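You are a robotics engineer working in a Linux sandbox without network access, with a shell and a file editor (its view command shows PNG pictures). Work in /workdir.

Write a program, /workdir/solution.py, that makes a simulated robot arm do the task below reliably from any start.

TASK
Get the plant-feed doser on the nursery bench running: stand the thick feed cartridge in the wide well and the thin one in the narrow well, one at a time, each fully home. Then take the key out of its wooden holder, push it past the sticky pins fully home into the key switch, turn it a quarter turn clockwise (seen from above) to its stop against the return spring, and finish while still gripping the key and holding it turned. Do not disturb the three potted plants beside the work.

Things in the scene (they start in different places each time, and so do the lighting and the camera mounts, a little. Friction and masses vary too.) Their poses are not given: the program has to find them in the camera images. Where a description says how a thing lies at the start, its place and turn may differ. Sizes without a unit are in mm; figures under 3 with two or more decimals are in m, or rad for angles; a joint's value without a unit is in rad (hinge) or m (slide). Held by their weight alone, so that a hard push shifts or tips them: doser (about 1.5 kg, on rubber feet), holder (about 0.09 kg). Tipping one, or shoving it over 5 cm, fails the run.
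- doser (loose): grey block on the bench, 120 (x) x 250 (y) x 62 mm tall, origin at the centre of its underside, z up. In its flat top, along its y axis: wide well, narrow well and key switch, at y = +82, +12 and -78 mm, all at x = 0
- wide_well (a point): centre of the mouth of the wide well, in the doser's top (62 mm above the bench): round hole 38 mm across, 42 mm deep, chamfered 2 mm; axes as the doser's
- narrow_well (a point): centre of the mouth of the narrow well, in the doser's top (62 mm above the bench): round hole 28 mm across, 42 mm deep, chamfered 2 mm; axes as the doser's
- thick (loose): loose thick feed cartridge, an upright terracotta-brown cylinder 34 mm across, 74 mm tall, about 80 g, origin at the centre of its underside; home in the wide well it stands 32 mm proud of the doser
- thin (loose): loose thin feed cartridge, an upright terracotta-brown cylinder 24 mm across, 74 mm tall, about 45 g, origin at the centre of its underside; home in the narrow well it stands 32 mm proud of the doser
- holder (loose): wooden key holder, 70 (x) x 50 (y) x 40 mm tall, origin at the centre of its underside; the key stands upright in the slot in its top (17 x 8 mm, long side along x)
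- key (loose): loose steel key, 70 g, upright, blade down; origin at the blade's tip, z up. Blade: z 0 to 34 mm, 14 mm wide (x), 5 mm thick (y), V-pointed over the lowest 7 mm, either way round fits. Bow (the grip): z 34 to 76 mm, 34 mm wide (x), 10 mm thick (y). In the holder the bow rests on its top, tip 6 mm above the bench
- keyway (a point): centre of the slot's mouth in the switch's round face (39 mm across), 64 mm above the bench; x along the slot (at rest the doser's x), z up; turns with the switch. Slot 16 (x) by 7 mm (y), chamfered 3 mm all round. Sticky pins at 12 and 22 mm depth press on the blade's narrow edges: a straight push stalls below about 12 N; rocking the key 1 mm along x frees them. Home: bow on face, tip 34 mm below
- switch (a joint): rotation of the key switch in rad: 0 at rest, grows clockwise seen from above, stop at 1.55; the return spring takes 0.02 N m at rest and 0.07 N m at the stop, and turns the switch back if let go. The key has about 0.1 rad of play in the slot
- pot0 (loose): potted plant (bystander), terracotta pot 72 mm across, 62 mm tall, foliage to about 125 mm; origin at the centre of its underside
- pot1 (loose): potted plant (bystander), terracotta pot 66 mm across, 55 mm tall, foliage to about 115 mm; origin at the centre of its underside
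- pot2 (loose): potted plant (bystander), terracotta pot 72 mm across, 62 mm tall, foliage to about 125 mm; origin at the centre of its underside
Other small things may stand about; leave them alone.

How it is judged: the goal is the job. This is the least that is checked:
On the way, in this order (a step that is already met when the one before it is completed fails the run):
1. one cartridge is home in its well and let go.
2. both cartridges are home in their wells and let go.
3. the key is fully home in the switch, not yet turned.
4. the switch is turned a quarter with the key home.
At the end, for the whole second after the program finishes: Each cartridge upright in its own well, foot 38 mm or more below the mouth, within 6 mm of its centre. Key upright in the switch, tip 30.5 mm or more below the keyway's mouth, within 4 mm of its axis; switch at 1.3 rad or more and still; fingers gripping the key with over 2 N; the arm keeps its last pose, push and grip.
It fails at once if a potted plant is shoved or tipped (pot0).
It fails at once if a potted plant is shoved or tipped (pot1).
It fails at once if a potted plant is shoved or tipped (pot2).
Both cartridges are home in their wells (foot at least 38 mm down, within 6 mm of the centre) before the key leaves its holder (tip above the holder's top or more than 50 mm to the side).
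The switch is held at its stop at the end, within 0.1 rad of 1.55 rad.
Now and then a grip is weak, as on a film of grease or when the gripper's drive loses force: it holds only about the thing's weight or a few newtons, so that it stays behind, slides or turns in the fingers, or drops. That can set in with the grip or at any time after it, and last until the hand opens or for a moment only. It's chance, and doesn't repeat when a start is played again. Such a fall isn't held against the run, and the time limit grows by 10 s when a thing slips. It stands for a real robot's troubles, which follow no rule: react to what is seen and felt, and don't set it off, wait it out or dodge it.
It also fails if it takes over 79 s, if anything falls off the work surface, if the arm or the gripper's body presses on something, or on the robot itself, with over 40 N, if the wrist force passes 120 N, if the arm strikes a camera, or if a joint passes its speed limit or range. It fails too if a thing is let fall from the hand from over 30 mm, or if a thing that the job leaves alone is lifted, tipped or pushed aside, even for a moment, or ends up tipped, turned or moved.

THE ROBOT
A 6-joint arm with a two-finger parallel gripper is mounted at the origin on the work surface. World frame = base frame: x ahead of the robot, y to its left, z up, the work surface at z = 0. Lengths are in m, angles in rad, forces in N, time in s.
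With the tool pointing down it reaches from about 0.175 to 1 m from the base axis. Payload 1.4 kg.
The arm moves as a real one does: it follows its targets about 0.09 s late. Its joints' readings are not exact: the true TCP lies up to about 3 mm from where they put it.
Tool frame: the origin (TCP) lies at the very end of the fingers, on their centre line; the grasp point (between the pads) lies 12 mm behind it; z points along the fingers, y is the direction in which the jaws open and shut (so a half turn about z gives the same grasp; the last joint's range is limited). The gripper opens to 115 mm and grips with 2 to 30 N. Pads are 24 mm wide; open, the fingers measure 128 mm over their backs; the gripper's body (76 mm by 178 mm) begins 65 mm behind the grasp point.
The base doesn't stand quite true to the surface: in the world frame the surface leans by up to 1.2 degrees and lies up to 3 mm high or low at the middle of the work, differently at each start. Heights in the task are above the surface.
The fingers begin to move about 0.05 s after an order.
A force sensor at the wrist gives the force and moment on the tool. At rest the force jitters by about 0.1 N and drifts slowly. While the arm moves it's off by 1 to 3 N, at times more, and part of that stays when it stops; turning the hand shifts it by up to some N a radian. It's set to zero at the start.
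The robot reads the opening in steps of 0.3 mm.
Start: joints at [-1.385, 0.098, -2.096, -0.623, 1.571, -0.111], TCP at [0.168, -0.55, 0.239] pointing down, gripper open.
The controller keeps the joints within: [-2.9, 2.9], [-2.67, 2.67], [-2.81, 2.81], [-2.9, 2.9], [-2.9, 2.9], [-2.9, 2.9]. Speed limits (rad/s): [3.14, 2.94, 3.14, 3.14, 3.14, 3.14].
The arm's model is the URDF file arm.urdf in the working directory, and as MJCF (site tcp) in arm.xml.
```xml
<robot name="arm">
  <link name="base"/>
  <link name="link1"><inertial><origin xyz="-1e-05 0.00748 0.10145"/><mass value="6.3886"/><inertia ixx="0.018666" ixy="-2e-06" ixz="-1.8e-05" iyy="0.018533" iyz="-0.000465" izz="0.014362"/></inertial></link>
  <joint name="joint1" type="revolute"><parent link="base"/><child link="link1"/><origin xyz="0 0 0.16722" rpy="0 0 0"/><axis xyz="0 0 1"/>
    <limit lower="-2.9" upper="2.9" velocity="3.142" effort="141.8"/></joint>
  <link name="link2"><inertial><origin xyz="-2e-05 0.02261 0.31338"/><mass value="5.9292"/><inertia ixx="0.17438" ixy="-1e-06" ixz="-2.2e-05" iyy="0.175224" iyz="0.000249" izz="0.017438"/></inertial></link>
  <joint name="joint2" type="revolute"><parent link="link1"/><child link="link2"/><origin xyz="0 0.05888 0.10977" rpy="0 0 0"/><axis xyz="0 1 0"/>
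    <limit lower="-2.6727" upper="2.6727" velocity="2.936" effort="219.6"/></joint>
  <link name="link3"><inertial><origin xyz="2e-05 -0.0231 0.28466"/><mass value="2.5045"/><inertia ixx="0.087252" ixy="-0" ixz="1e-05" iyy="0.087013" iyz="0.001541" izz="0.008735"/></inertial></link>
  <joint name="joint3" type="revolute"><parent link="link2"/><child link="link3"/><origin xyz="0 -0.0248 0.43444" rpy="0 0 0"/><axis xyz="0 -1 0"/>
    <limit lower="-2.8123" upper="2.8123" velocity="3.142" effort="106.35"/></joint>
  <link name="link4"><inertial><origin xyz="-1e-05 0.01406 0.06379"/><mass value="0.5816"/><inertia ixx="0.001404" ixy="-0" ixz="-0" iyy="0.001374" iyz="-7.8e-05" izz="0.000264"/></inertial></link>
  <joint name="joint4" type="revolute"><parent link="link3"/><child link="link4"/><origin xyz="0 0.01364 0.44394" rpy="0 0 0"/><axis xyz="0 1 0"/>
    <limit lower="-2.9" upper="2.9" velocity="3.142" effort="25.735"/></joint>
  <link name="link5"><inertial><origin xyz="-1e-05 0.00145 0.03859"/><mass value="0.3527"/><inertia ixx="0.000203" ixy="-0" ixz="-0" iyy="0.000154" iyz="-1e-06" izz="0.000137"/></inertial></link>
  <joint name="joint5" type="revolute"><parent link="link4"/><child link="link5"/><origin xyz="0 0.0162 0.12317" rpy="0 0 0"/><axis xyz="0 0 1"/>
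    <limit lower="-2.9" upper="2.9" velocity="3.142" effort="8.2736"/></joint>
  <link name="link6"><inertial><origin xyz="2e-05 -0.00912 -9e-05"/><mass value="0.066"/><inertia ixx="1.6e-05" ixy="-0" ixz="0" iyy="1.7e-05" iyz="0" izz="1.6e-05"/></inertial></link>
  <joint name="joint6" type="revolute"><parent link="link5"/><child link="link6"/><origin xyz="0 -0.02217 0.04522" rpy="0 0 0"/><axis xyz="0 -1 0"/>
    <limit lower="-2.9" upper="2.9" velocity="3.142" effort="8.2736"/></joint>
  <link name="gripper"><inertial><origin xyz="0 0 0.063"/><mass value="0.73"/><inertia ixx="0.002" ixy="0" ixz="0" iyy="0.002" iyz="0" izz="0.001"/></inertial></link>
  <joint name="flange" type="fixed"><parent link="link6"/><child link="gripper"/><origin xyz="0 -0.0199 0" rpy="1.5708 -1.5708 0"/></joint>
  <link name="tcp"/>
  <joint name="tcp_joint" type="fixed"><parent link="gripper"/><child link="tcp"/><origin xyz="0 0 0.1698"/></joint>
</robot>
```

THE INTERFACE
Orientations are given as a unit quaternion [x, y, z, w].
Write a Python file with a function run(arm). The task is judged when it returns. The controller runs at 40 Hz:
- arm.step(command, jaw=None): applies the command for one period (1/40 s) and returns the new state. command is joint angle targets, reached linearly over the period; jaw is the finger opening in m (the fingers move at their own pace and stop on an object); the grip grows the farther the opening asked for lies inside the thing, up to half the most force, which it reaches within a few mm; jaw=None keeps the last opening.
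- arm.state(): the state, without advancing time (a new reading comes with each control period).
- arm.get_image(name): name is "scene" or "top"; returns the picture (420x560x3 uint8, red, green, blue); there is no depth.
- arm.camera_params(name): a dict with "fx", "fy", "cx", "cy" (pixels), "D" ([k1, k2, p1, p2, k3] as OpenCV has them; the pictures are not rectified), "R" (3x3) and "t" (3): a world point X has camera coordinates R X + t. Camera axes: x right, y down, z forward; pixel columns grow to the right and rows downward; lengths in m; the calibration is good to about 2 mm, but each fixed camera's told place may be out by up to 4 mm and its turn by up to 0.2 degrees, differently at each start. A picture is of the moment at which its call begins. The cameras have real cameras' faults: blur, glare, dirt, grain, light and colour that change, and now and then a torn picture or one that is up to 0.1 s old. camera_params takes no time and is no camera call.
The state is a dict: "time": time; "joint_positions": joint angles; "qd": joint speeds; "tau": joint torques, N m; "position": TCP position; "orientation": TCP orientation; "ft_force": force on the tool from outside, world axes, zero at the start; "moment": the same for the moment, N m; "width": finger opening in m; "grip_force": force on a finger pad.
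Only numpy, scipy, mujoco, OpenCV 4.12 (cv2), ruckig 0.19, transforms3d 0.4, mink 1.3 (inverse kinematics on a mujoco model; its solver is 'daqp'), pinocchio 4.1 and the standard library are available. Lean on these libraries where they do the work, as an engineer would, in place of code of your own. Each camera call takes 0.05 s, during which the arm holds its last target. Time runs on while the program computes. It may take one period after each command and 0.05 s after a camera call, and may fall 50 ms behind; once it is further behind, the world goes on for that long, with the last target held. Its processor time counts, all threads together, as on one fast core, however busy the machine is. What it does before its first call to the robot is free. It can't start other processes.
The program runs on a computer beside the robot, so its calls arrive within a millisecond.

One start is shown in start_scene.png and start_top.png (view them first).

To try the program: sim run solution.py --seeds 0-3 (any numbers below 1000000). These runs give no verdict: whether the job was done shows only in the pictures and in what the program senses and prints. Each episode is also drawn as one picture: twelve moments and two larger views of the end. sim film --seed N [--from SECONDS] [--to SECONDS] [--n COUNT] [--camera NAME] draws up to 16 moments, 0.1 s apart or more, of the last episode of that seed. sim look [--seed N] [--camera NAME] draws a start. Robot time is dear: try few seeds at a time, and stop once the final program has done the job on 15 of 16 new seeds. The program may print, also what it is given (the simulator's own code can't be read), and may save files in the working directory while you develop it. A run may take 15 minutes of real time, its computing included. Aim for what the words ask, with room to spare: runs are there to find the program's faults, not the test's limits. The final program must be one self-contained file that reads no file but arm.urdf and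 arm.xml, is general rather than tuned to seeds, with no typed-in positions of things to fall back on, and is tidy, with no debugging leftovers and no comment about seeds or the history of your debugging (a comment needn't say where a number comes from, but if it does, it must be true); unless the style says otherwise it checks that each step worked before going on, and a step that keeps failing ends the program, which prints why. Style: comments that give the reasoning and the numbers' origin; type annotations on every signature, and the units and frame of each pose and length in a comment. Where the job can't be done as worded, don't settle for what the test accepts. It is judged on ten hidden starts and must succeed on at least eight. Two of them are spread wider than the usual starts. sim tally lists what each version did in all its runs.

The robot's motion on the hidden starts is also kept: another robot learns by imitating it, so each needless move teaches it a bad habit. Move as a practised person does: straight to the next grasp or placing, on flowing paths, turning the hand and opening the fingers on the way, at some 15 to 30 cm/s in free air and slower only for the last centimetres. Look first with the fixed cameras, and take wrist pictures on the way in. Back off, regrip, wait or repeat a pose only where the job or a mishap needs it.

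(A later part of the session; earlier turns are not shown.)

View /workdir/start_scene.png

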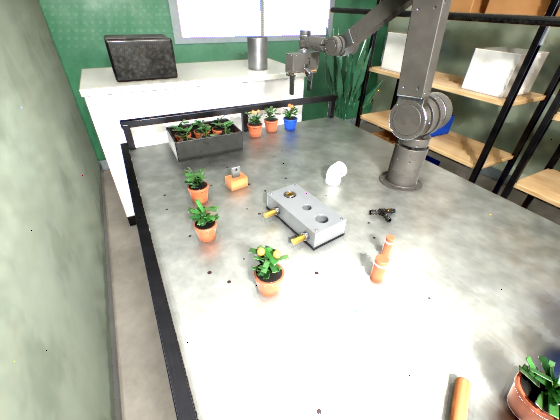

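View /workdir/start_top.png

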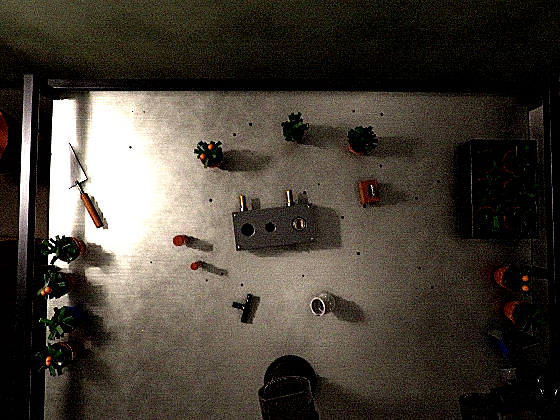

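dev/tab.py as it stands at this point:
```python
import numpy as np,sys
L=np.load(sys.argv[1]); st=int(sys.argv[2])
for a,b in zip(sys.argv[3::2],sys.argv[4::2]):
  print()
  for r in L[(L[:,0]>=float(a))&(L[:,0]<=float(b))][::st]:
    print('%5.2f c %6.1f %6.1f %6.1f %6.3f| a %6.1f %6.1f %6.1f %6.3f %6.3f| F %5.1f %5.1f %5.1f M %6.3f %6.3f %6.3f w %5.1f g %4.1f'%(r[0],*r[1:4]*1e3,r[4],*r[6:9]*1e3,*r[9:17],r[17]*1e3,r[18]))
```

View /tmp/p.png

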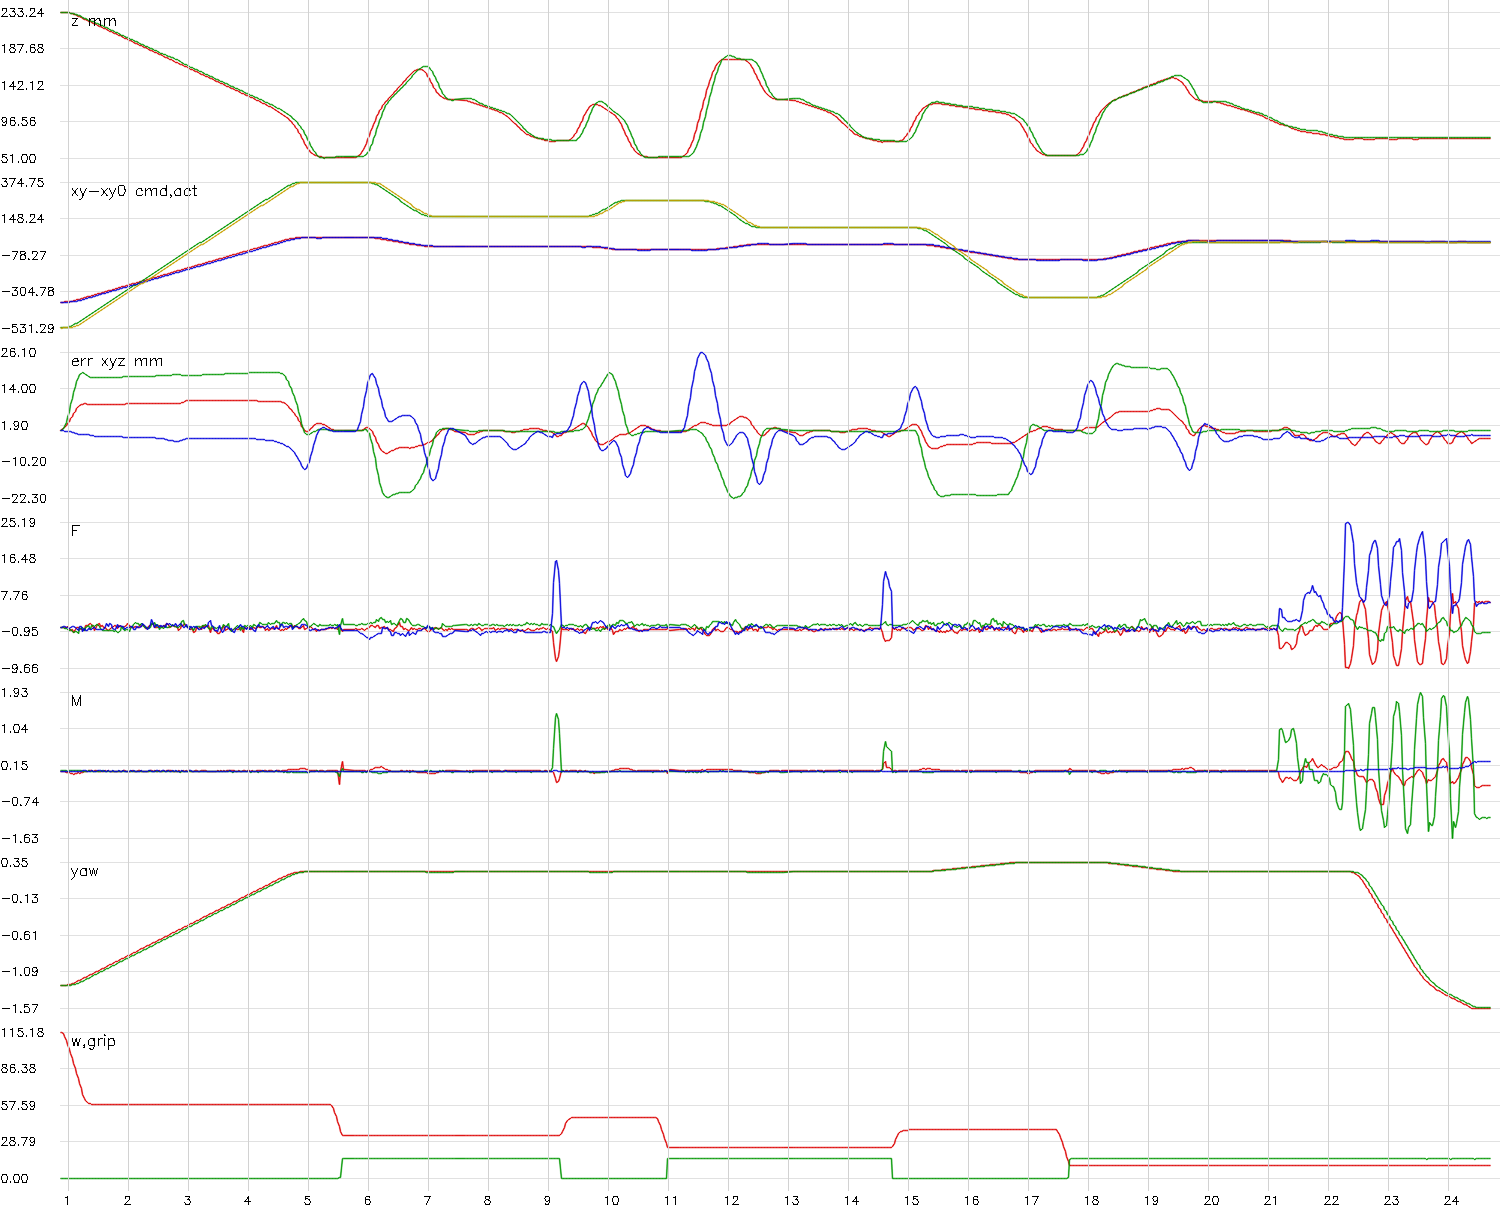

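```bash
cd /workdir; python dev/tab.py data/log3.npy 4 5.4 9.7;  python dev/tab.py data/log9.npy 2 20.9 22.9; python dev/tab.py data/log3.npy 2 22.3 23.8
```

View /workdir/pics/film_30_3.png

```text

 5.42 c  543.4  236.6   53.3  0.062| a  543.5  236.6   52.5  0.062 -0.001| F  -0.6  -0.0  -1.0 M  0.012  0.026 -0.002 w  33.5 g 14.9
 5.52 c  543.4  236.6   60.4  0.062| a  543.0  236.4   53.3  0.062  0.002| F  -0.6   0.2  -2.1 M  0.006  0.011 -0.006 w  33.5 g 14.9
 5.62 c  543.8  234.7   72.6  0.062| a  542.7  236.2   60.6  0.062  0.004| F  -0.3   0.3  -2.0 M  0.019  0.011 -0.002 w  33.5 g 14.9
 5.72 c  546.2  222.7   85.6  0.062| a  544.3  233.0   75.0  0.064  0.001| F  -1.0   1.8  -0.4 M  0.097  0.022 -0.004 w  33.5 g 14.9
 5.82 c  550.3  202.4   95.6  0.062| a  548.2  220.1   90.1  0.066 -0.005| F  -0.1   0.7  -1.1 M  0.077  0.015  0.001 w  33.5 g 14.9
 5.92 c  555.5  176.9  103.6  0.062| a  552.9  198.4  100.8  0.065 -0.006| F  -1.7   1.2  -0.9 M  0.047  0.013  0.001 w  33.5 g 14.9
 6.02 c  560.8  150.6  110.3  0.062| a  557.7  172.0  108.0  0.064 -0.005| F  -0.7  -0.3  -1.6 M  0.015  0.006  0.002 w  33.5 g 14.9
 6.12 c  566.2  124.2  116.8  0.062| a  562.8  145.1  114.1  0.063 -0.004| F   0.1  -0.7  -1.0 M  0.007  0.008  0.000 w  33.5 g 14.9
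 6.22 c  571.5   97.9  123.3  0.062| a  567.9  118.5  120.2  0.063 -0.003| F  -1.2   0.1  -1.1 M  0.003 -0.005  0.000 w  33.5 g 14.9
 6.32 c  576.8   71.6  129.8  0.062| a  572.5   92.1  126.1  0.062 -0.002| F  -1.1   0.4  -1.6 M  0.005  0.007 -0.003 w  33.5 g 14.9
 6.42 c  582.2   45.2  136.4  0.062| a  577.7   65.7  132.6  0.062 -0.002| F  -0.0   0.6  -1.8 M  0.003  0.004  0.005 w  33.5 g 14.9
 6.52 c  587.5   18.9  142.8  0.062| a  583.1   39.4  139.2  0.062 -0.002| F  -1.1  -0.2  -1.5 M  0.009  0.011  0.004 w  33.5 g 14.9
 6.62 c  592.5   -5.5  147.7  0.062| a  588.5   13.2  145.6  0.062 -0.002| F  -0.2   0.4  -0.7 M -0.012  0.003  0.011 w  33.5 g 14.9
 6.72 c  596.5  -25.6  149.4  0.062| a  593.8  -10.6  150.8  0.061 -0.004| F  -0.4   0.0  -1.4 M -0.026  0.014  0.003 w  33.5 g 14.9
 6.82 c  599.5  -40.3  145.9  0.062| a  598.3  -29.9  153.1  0.061 -0.007| F  -0.2  -0.6  -0.4 M -0.026 -0.008 -0.005 w  33.5 g 14.9
 6.92 c  600.7  -46.2  135.8  0.062| a  601.2  -43.0  148.3  0.060 -0.007| F   0.5  -1.0  -0.3 M -0.063 -0.003 -0.002 w  33.5 g 14.9
 7.02 c  600.7  -46.3  127.6  0.062| a  601.7  -47.1  135.7  0.060 -0.003| F   0.5  -0.8  -0.8 M -0.034 -0.019 -0.002 w  33.5 g 14.9
 7.12 c  600.7  -46.3  124.6  0.062| a  599.3  -46.5  123.8  0.061  0.006| F  -0.0   0.3  -2.5 M  0.006  0.014 -0.005 w  33.5 g 14.9
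 7.22 c  600.7  -46.3  124.0  0.062| a  599.0  -46.0  121.1  0.062  0.007| F  -0.3  -0.1  -1.8 M  0.011  0.016  0.003 w  33.5 g 14.9
 7.47 c  600.5  -46.3  121.8  0.062| a  600.7  -46.1  124.1  0.062 -0.001| F  -0.4   0.1  -1.2 M -0.001  0.001 -0.011 w  33.5 g 14.9
 7.57 c  600.4  -46.3  119.1  0.062| a  601.6  -46.3  123.5  0.063 -0.004| F  -0.2  -0.1  -1.2 M -0.002 -0.008  0.002 w  33.5 g 14.9
 7.67 c  600.4  -46.3  116.6  0.062| a  601.4  -46.3  120.2  0.062 -0.003| F  -0.6  -0.3  -1.0 M  0.013  0.002  0.006 w  33.5 g 14.9
 7.77 c  600.4  -46.3  114.1  0.062| a  600.7  -46.1  116.4  0.062 -0.001| F  -0.5  -0.1  -1.1 M  0.010  0.015 -0.005 w  33.5 g 14.9
 7.87 c  600.4  -46.3  111.6  0.062| a  600.5  -46.1  113.5  0.062  0.000| F  -0.5  -0.4  -1.0 M  0.011  0.010 -0.002 w  33.5 g 14.9
 7.97 c  600.4  -46.3  109.1  0.062| a  600.5  -46.1  111.0  0.062 -0.000| F  -0.4   0.0  -1.0 M  0.011  0.009  0.001 w  33.5 g 14.9
 8.07 c  600.4  -46.3  105.4  0.062| a  600.6  -46.2  108.5  0.062 -0.001| F  -0.3  -0.0  -0.9 M  0.002  0.017 -0.001 w  33.5 g 14.9
 8.17 c  600.4  -46.3   99.2  0.062| a  600.8  -46.2  104.8  0.062 -0.002| F  -0.6  -0.1  -1.0 M  0.004  0.033  0.001 w  33.5 g 14.9
 8.27 c  600.4  -46.3   92.2  0.062| a  600.8  -46.3   98.4  0.062 -0.002| F  -0.7   0.2  -0.6 M  0.012  0.001 -0.000 w  33.5 g 14.9
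 8.37 c  600.4  -46.3   85.2  0.062| a  600.3  -46.3   90.3  0.062  0.000| F  -0.5  -0.3  -0.8 M  0.019  0.011 -0.001 w  33.5 g 14.9
 8.47 c  600.4  -46.3   79.8  0.062| a  600.0  -46.2   82.8  0.062  0.002| F  -0.2  -0.1  -1.1 M  0.010  0.005  0.002 w  33.5 g 14.9
 8.57 c  600.4  -46.3   76.7  0.062| a  599.8  -46.2   77.5  0.062  0.003| F  -0.2   0.0  -1.6 M  0.004  0.008 -0.002 w  33.5 g 14.9
 8.67 c  600.4  -46.3   74.8  0.062| a  600.0  -46.3   75.2  0.062  0.002| F  -0.4   0.0  -1.1 M  0.009  0.011 -0.010 w  33.5 g 14.9
 8.77 c  600.4  -46.3   73.0  0.062| a  600.4  -46.4   74.4  0.062 -0.000| F  -0.5   0.2  -1.1 M  0.011  0.009  0.007 w  33.5 g 14.9
 8.87 c  600.4  -46.3   71.2  0.062| a  600.6  -46.4   73.2  0.062 -0.001| F  -0.6  -0.1  -1.3 M  0.005  0.013 -0.004 w  33.5 g 14.9
 8.97 c  600.4  -46.3   70.5  0.062| a  600.8  -46.4   71.5  0.062 -0.002| F  -0.2   0.5   1.2 M  0.114  0.029 -0.002 w  33.8 g 14.9
 9.07 c  600.4  -46.3   69.4  0.062| a  600.5  -46.4   70.2  0.062 -0.001| F  -0.2   0.5   1.4 M  0.042 -0.009 -0.001 w  33.8 g 14.9
 9.17 c  600.4  -46.3   69.1  0.062| a  600.5  -46.4   69.6  0.062 -0.001| F  -0.3   0.4   1.6 M  0.066  0.005 -0.005 w  33.8 g 14.9
 9.27 c  600.4  -46.3   68.7  0.062| a  600.5  -46.4   69.2  0.062 -0.001| F  -0.5   0.3   1.5 M  0.047  0.001 -0.003 w  33.8 g 14.9
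 9.37 c  600.4  -46.3   68.4  0.062| a  600.4  -46.4   68.8  0.062 -0.000| F  -0.6   0.3   1.5 M  0.044  0.008  0.000 w  33.8 g 14.9
 9.47 c  600.4  -46.3   68.1  0.062| a  600.4  -46.4   68.4  0.062 -0.000| F  -0.5   0.2   1.6 M  0.044  0.008 -0.003 w  33.8 g 14.9
 9.57 c  600.4  -46.3   67.8  0.062| a  600.4  -46.4   68.1  0.062 -0.000| F  -0.4   0.2   1.7 M  0.065  0.009  0.003 w  33.8 g 14.9
 9.67 c  600.4  -46.3   67.8  0.062| a  600.3  -46.4   67.6  0.062  0.000| F  -0.3  -0.1   0.2 M  0.003 -0.007  0.003 w  40.2 g  0.0

20.91 c  546.4  -16.9  102.6  0.220| a  546.6  -17.0  105.4  0.220 -0.001| F  -0.3   0.6  -0.2 M  0.009 -0.015 -0.008 w   9.8 g 15.0
20.96 c  546.4  -16.9  100.8  0.220| a  546.7  -17.0  103.8  0.220 -0.001| F  -0.4   0.1  -0.5 M  0.008 -0.007 -0.006 w   9.8 g 15.0
21.01 c  546.4  -16.9   99.1  0.220| a  546.6  -17.0  102.1  0.220 -0.001| F  -0.2  -0.0  -0.7 M  0.005 -0.009 -0.007 w   9.8 g 15.0
21.06 c  546.4  -16.9   97.3  0.220| a  546.5  -17.0  100.1  0.220 -0.000| F  -0.5   0.4  -0.5 M  0.013 -0.007 -0.008 w   9.8 g 15.0
21.11 c  546.4  -16.9   95.6  0.220| a  546.4  -17.0   98.2  0.220  0.000| F  -0.5   0.5  -0.6 M  0.012 -0.013 -0.007 w   9.8 g 15.0
21.16 c  546.4  -16.9   93.8  0.220| a  546.4  -17.0   96.3  0.220  0.000| F  -2.0   0.4   1.3 M -0.023  0.295 -0.003 w   9.8 g 15.0
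21.21 c  546.6  -16.8   92.6  0.220| a  546.2  -17.2   94.5  0.220  0.001| F  -5.0  -0.6   4.3 M -0.217  1.030 -0.005 w   9.8 g 15.0
21.26 c  546.8  -16.7   91.9  0.220| a  545.8  -17.1   92.6  0.220  0.002| F  -4.0  -0.3   2.4 M -0.204  0.796 -0.002 w   9.8 g 15.0
21.31 c  546.8  -16.6   91.1  0.220| a  545.7  -17.0   91.3  0.220  0.003| F  -3.7  -0.4   1.5 M -0.164  0.714 -0.000 w   9.8 g 15.0
21.36 c  546.2  -16.7   89.3  0.220| a  545.8  -17.0   90.4  0.220  0.003| F  -4.4  -0.4   1.4 M -0.165  0.835 -0.005 w   9.8 g 15.0
21.41 c  545.0  -16.9   87.6  0.220| a  545.8  -17.0   89.6  0.220  0.002| F  -5.0  -0.5   1.6 M -0.235  1.049 -0.001 w   9.8 g 15.0
21.46 c  544.0  -17.1   86.3  0.220| a  545.6  -17.0   88.6  0.220  0.000| F  -3.7  -0.6   1.8 M -0.238  0.685 -0.008 w   9.8 g 15.0
21.51 c  543.8  -17.1   85.5  0.220| a  545.3  -16.7   87.5  0.220 -0.002| F  -0.7  -0.1   1.5 M -0.106 -0.041 -0.010 w   9.8 g 15.0
21.56 c  543.8  -17.1   84.2  0.220| a  545.1  -16.5   86.8  0.221 -0.004| F   0.2   0.7   4.0 M  0.054 -0.219 -0.016 w   9.8 g 15.0
21.61 c  543.4  -17.2   83.5  0.220| a  545.3  -16.6   86.2  0.221 -0.005| F  -1.9   1.1   8.0 M  0.118  0.309 -0.017 w   9.8 g 15.0
21.66 c  542.6  -17.4   83.0  0.220| a  545.5  -16.6   85.7  0.221 -0.006| F  -1.4   1.5   8.4 M  0.186  0.216 -0.012 w   9.8 g 15.0
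21.71 c  542.3  -17.4   82.4  0.220| a  545.6  -16.7   85.4  0.221 -0.007| F  -0.7   1.8   9.1 M  0.263  0.042 -0.014 w   9.8 g 15.0
21.76 c  542.5  -17.3   81.9  0.220| a  545.5  -16.8   85.2  0.221 -0.009| F   0.4   1.6   8.3 M  0.219 -0.239 -0.015 w   9.8 g 15.0
21.81 c  543.3  -17.1   81.4  0.220| a  545.5  -16.8   84.9  0.221 -0.009| F   0.4   1.0   7.7 M  0.092 -0.240 -0.011 w   9.8 g 15.0
21.86 c  544.2  -16.9   80.8  0.220| a  545.5  -16.8   84.3  0.221 -0.009| F   0.5   1.1   7.7 M  0.140 -0.262 -0.018 w   9.8 g 15.0
21.91 c  545.0  -16.7   80.2  0.220| a  545.5  -16.8   83.3  0.221 -0.007| F  -0.5   1.1   5.8 M  0.108 -0.063 -0.008 w   9.8 g 15.0
21.96 c  545.2  -16.6   79.5  0.220| a  545.8  -16.8   82.2  0.221 -0.006| F  -0.4   0.7   4.0 M  0.056 -0.093 -0.005 w   9.8 g 15.0
22.01 c  545.0  -16.7   78.8  0.220| a  545.9  -16.8   80.9  0.220 -0.004| F   0.1   0.7   3.0 M  0.035 -0.176 -0.012 w   9.8 g 15.0
22.06 c  544.3  -16.9   78.0  0.220| a  545.8  -16.8   79.8  0.220 -0.003| F   0.9   0.6   2.4 M  0.066 -0.382 -0.006 w   9.8 g 15.0
22.11 c  543.9  -17.0   77.2  0.220| a  545.7  -16.8   79.0  0.220 -0.003| F   1.8   0.9   1.2 M  0.099 -0.531 -0.007 w   9.8 g 15.0
22.16 c  544.1  -17.0   76.2  0.220| a  545.5  -16.8   78.4  0.220 -0.003| F   3.3   1.1   1.2 M  0.143 -0.885 -0.005 w   9.8 g 15.0
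22.21 c  544.5  -17.0   75.2  0.220| a  545.4  -16.7   77.8  0.220 -0.004| F   3.3   1.5   1.7 M  0.244 -0.943 -0.007 w   9.8 g 15.0
22.26 c  544.8  -16.9   74.4  0.220| a  545.7  -16.8   77.1  0.220 -0.005| F  -4.0   2.5  16.2 M  0.405  0.485  0.002 w   9.8 g 15.0
22.31 c  544.1  -16.8   74.3  0.220| a  546.3  -16.9   76.9  0.220 -0.007| F  -9.4   2.6  25.1 M  0.472  1.624  0.019 w   9.8 g 15.0
22.36 c  543.0  -16.6   74.5  0.220| a  546.6  -17.0   76.8  0.220 -0.008| F  -8.7   2.0  24.4 M  0.377  1.508  0.017 w   9.8 g 15.0
22.41 c  541.8  -16.3   74.7  0.211| a  546.4  -17.0   76.9  0.220 -0.008| F  -4.3   1.7  20.0 M  0.238  0.634  0.012 w   9.8 g 15.0
22.46 c  541.4  -16.2   74.8  0.189| a  545.9  -17.0   77.0  0.213 -0.009| F   2.9   0.1  10.7 M -0.035 -0.774  0.007 w   9.8 g 15.0
22.51 c  541.9  -16.2   74.8  0.154| a  545.1  -16.9   77.0  0.197 -0.008| F   5.9   0.2   7.5 M -0.140 -1.377  0.021 w   9.8 g 15.0
22.56 c  543.0  -16.3   74.7  0.108| a  544.9  -16.9   77.0  0.169 -0.009| F   6.6   0.1   6.5 M -0.137 -1.410  0.023 w   9.8 g 15.0
22.61 c  544.1  -16.3   74.6  0.048| a  545.0  -17.0   77.0  0.128 -0.008| F   4.3  -0.2   6.6 M -0.218 -0.929  0.030 w   9.8 g 15.0
22.66 c  544.8  -16.4   74.5 -0.017| a  545.5  -17.3   76.9  0.076 -0.008| F  -2.7  -0.6  13.6 M -0.233  0.403  0.036 w   9.8 g 15.0
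22.71 c  544.5  -16.5   74.5 -0.082| a  546.0  -17.4   76.7  0.016 -0.007| F  -8.1  -0.8  18.6 M -0.192  1.401  0.040 w   9.8 g 15.0
22.76 c  543.4  -16.6   74.7 -0.147| a  546.3  -17.6   76.7 -0.047 -0.007| F  -8.3  -1.2  20.7 M -0.285  1.564  0.050 w   9.8 g 15.0
22.81 c  542.1  -16.8   74.8 -0.212| a  546.1  -17.7   76.7 -0.111 -0.007| F  -5.4  -2.1  18.7 M -0.532  0.761  0.043 w   9.8 g 15.0
22.86 c  541.6  -17.1   74.9 -0.277| a  545.7  -17.7   76.8 -0.176 -0.008| F   2.3  -3.4  10.2 M -0.803 -0.642  0.046 w   9.8 g 15.0

22.32 c  611.0 -205.9  100.7  0.062| a  611.1 -206.3  103.9  0.062 -0.002| F   1.8   0.7   0.0 M  0.136 -0.525 -0.002 w   9.8 g 15.0
22.37 c  611.1 -205.9   99.0  0.062| a  611.2 -206.3  102.5  0.062 -0.002| F   1.5   0.7  -0.2 M  0.078 -0.478 -0.002 w   9.8 g 15.0
22.42 c  611.3 -205.9   97.2  0.062| a  611.2 -206.2  100.7  0.062 -0.001| F   1.8   0.1  -0.0 M  0.038 -0.510  0.003 w   9.8 g 15.0
22.47 c  611.5 -205.9   95.5  0.062| a  611.2 -206.1   98.5  0.062 -0.001| F   2.0   0.2   0.2 M  0.042 -0.607  0.002 w   9.8 g 15.0
22.52 c  611.7 -205.9   93.7  0.062| a  611.3 -206.0   96.4  0.062 -0.000| F   1.4   0.2   2.3 M  0.065 -0.390 -0.002 w   9.8 g 15.0
22.57 c  612.3 -205.8   93.0  0.062| a  611.4 -206.2   94.6  0.062  0.000| F  -0.3  -0.2   3.3 M -0.029  0.028  0.011 w   9.8 g 15.0
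22.62 c  613.0 -205.8   92.2  0.062| a  611.4 -206.1   92.9  0.062  0.001| F   0.0  -0.4   2.4 M -0.066 -0.019  0.008 w   9.8 g 15.0
22.67 c  613.3 -205.8   91.4  0.062| a  611.6 -206.0   91.6  0.062  0.003| F  -2.1  -0.3   2.2 M -0.053  0.423  0.009 w   9.8 g 15.0
22.72 c  612.8 -205.8   90.7  0.062| a  611.7 -206.0   90.6  0.062  0.004| F  -3.3  -0.5   1.8 M -0.086  0.730 -0.001 w   9.8 g 15.0
22.77 c  611.8 -205.8   89.4  0.062| a  611.8 -205.9   89.8  0.062  0.004| F  -3.7   0.1   1.0 M -0.009  0.809  0.010 w   9.8 g 15.0
22.82 c  611.0 -205.9   87.6  0.062| a  611.8 -205.9   89.3  0.062  0.003| F  -4.3  -0.3   2.3 M -0.020  0.916  0.014 w   9.8 g 15.0
22.87 c  610.6 -205.9   86.9  0.062| a  611.7 -205.9   88.8  0.062  0.000| F  -4.5  -0.2   4.9 M -0.054  0.944  0.009 w   9.8 g 15.0
22.92 c  609.4 -205.9   86.2  0.062| a  611.8 -205.9   88.4  0.063 -0.002| F  -2.6  -0.2   6.8 M -0.104  0.549  0.007 w   9.8 g 15.0
22.97 c  608.7 -206.0   85.6  0.062| a  611.7 -205.9   88.2  0.063 -0.004| F  -1.7   0.2   8.3 M  0.058  0.385 -0.007 w   9.8 g 15.0
23.02 c  608.6 -206.0   85.1  0.062| a  611.6 -205.9   88.1  0.063 -0.006| F  -0.4   0.5   8.7 M  0.130  0.095  0.003 w   9.8 g 15.0
23.07 c  609.2 -205.9   84.5  0.062| a  611.5 -205.9   88.1  0.063 -0.008| F  -0.3   0.7   8.0 M  0.143  0.036  0.009 w   9.8 g 15.0
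23.12 c  610.0 -205.9   84.0  0.062| a  611.6 -206.0   87.9  0.063 -0.008| F  -0.4   0.3   8.9 M  0.031  0.066  0.004 w   9.8 g 15.0
23.17 c  610.9 -205.8   83.4  0.062| a  611.8 -206.1   87.2  0.063 -0.008| F  -0.5   0.1   7.9 M  0.038  0.057  0.017 w   9.8 g 15.0
23.22 c  611.5 -205.8   82.9  0.062| a  612.3 -206.2   86.4  0.063 -0.007| F  -0.5   1.1   7.0 M  0.260  0.077  0.014 w   9.8 g 15.0
23.27 c  611.5 -205.7   82.3  0.062| a  612.8 -206.1   85.4  0.063 -0.006| F  -0.5   1.0   5.1 M  0.209  0.038  0.007 w   9.8 g 15.0
23.32 c  610.9 -205.7   81.6  0.062| a  612.8 -206.0   84.2  0.063 -0.005| F   1.3  -0.5   2.5 M -0.105 -0.299  0.005 w   9.8 g 15.0
23.37 c  610.2 -205.8   80.8  0.062| a  612.7 -206.0   83.3  0.063 -0.004| F   2.3  -0.4   1.7 M -0.038 -0.579  0.003 w   9.8 g 15.0
23.42 c  610.5 -205.8   79.8  0.062| a  612.5 -205.9   82.6  0.063 -0.005| F   3.8  -0.4   0.9 M -0.050 -0.943  0.003 w   9.8 g 15.0
23.47 c  611.0 -205.8   78.8  0.062| a  612.3 -205.8   81.8  0.063 -0.005| F   3.6   0.2   1.2 M  0.020 -0.936 -0.005 w   9.8 g 15.0
23.52 c  611.4 -205.8   77.8  0.062| a  612.1 -205.7   80.7  0.063 -0.004| F   4.1   0.0   1.5 M  0.040 -0.969 -0.002 w   9.8 g 15.0
23.57 c  611.9 -205.8   76.8  0.062| a  612.2 -205.8   79.7  0.063 -0.004| F  -0.1   2.3  13.0 M  0.488  0.140 -0.014 w   9.8 g 15.0
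23.62 c  611.8 -205.5   76.6  0.062| a  613.1 -206.0   79.4  0.063 -0.006| F  -4.7   4.4  19.4 M  0.919  0.919 -0.006 w   9.8 g 15.0
23.67 c  611.3 -205.1   76.5  0.062| a  613.6 -206.2   79.2  0.062 -0.006| F  -6.8   4.2  21.8 M  0.926  1.287  0.005 w   9.8 g 15.0
23.72 c  610.4 -204.5   76.6  0.059| a  613.6 -206.2   79.2  0.062 -0.007| F  -7.3   3.9  21.7 M  0.841  1.357  0.008 w   9.8 g 15.0
23.77 c  609.3 -203.9   76.8  0.043| a  613.4 -206.1   79.2  0.059 -0.007| F  -3.4   1.5  18.3 M  0.405  0.600  0.032 w   9.8 g 15.0
```

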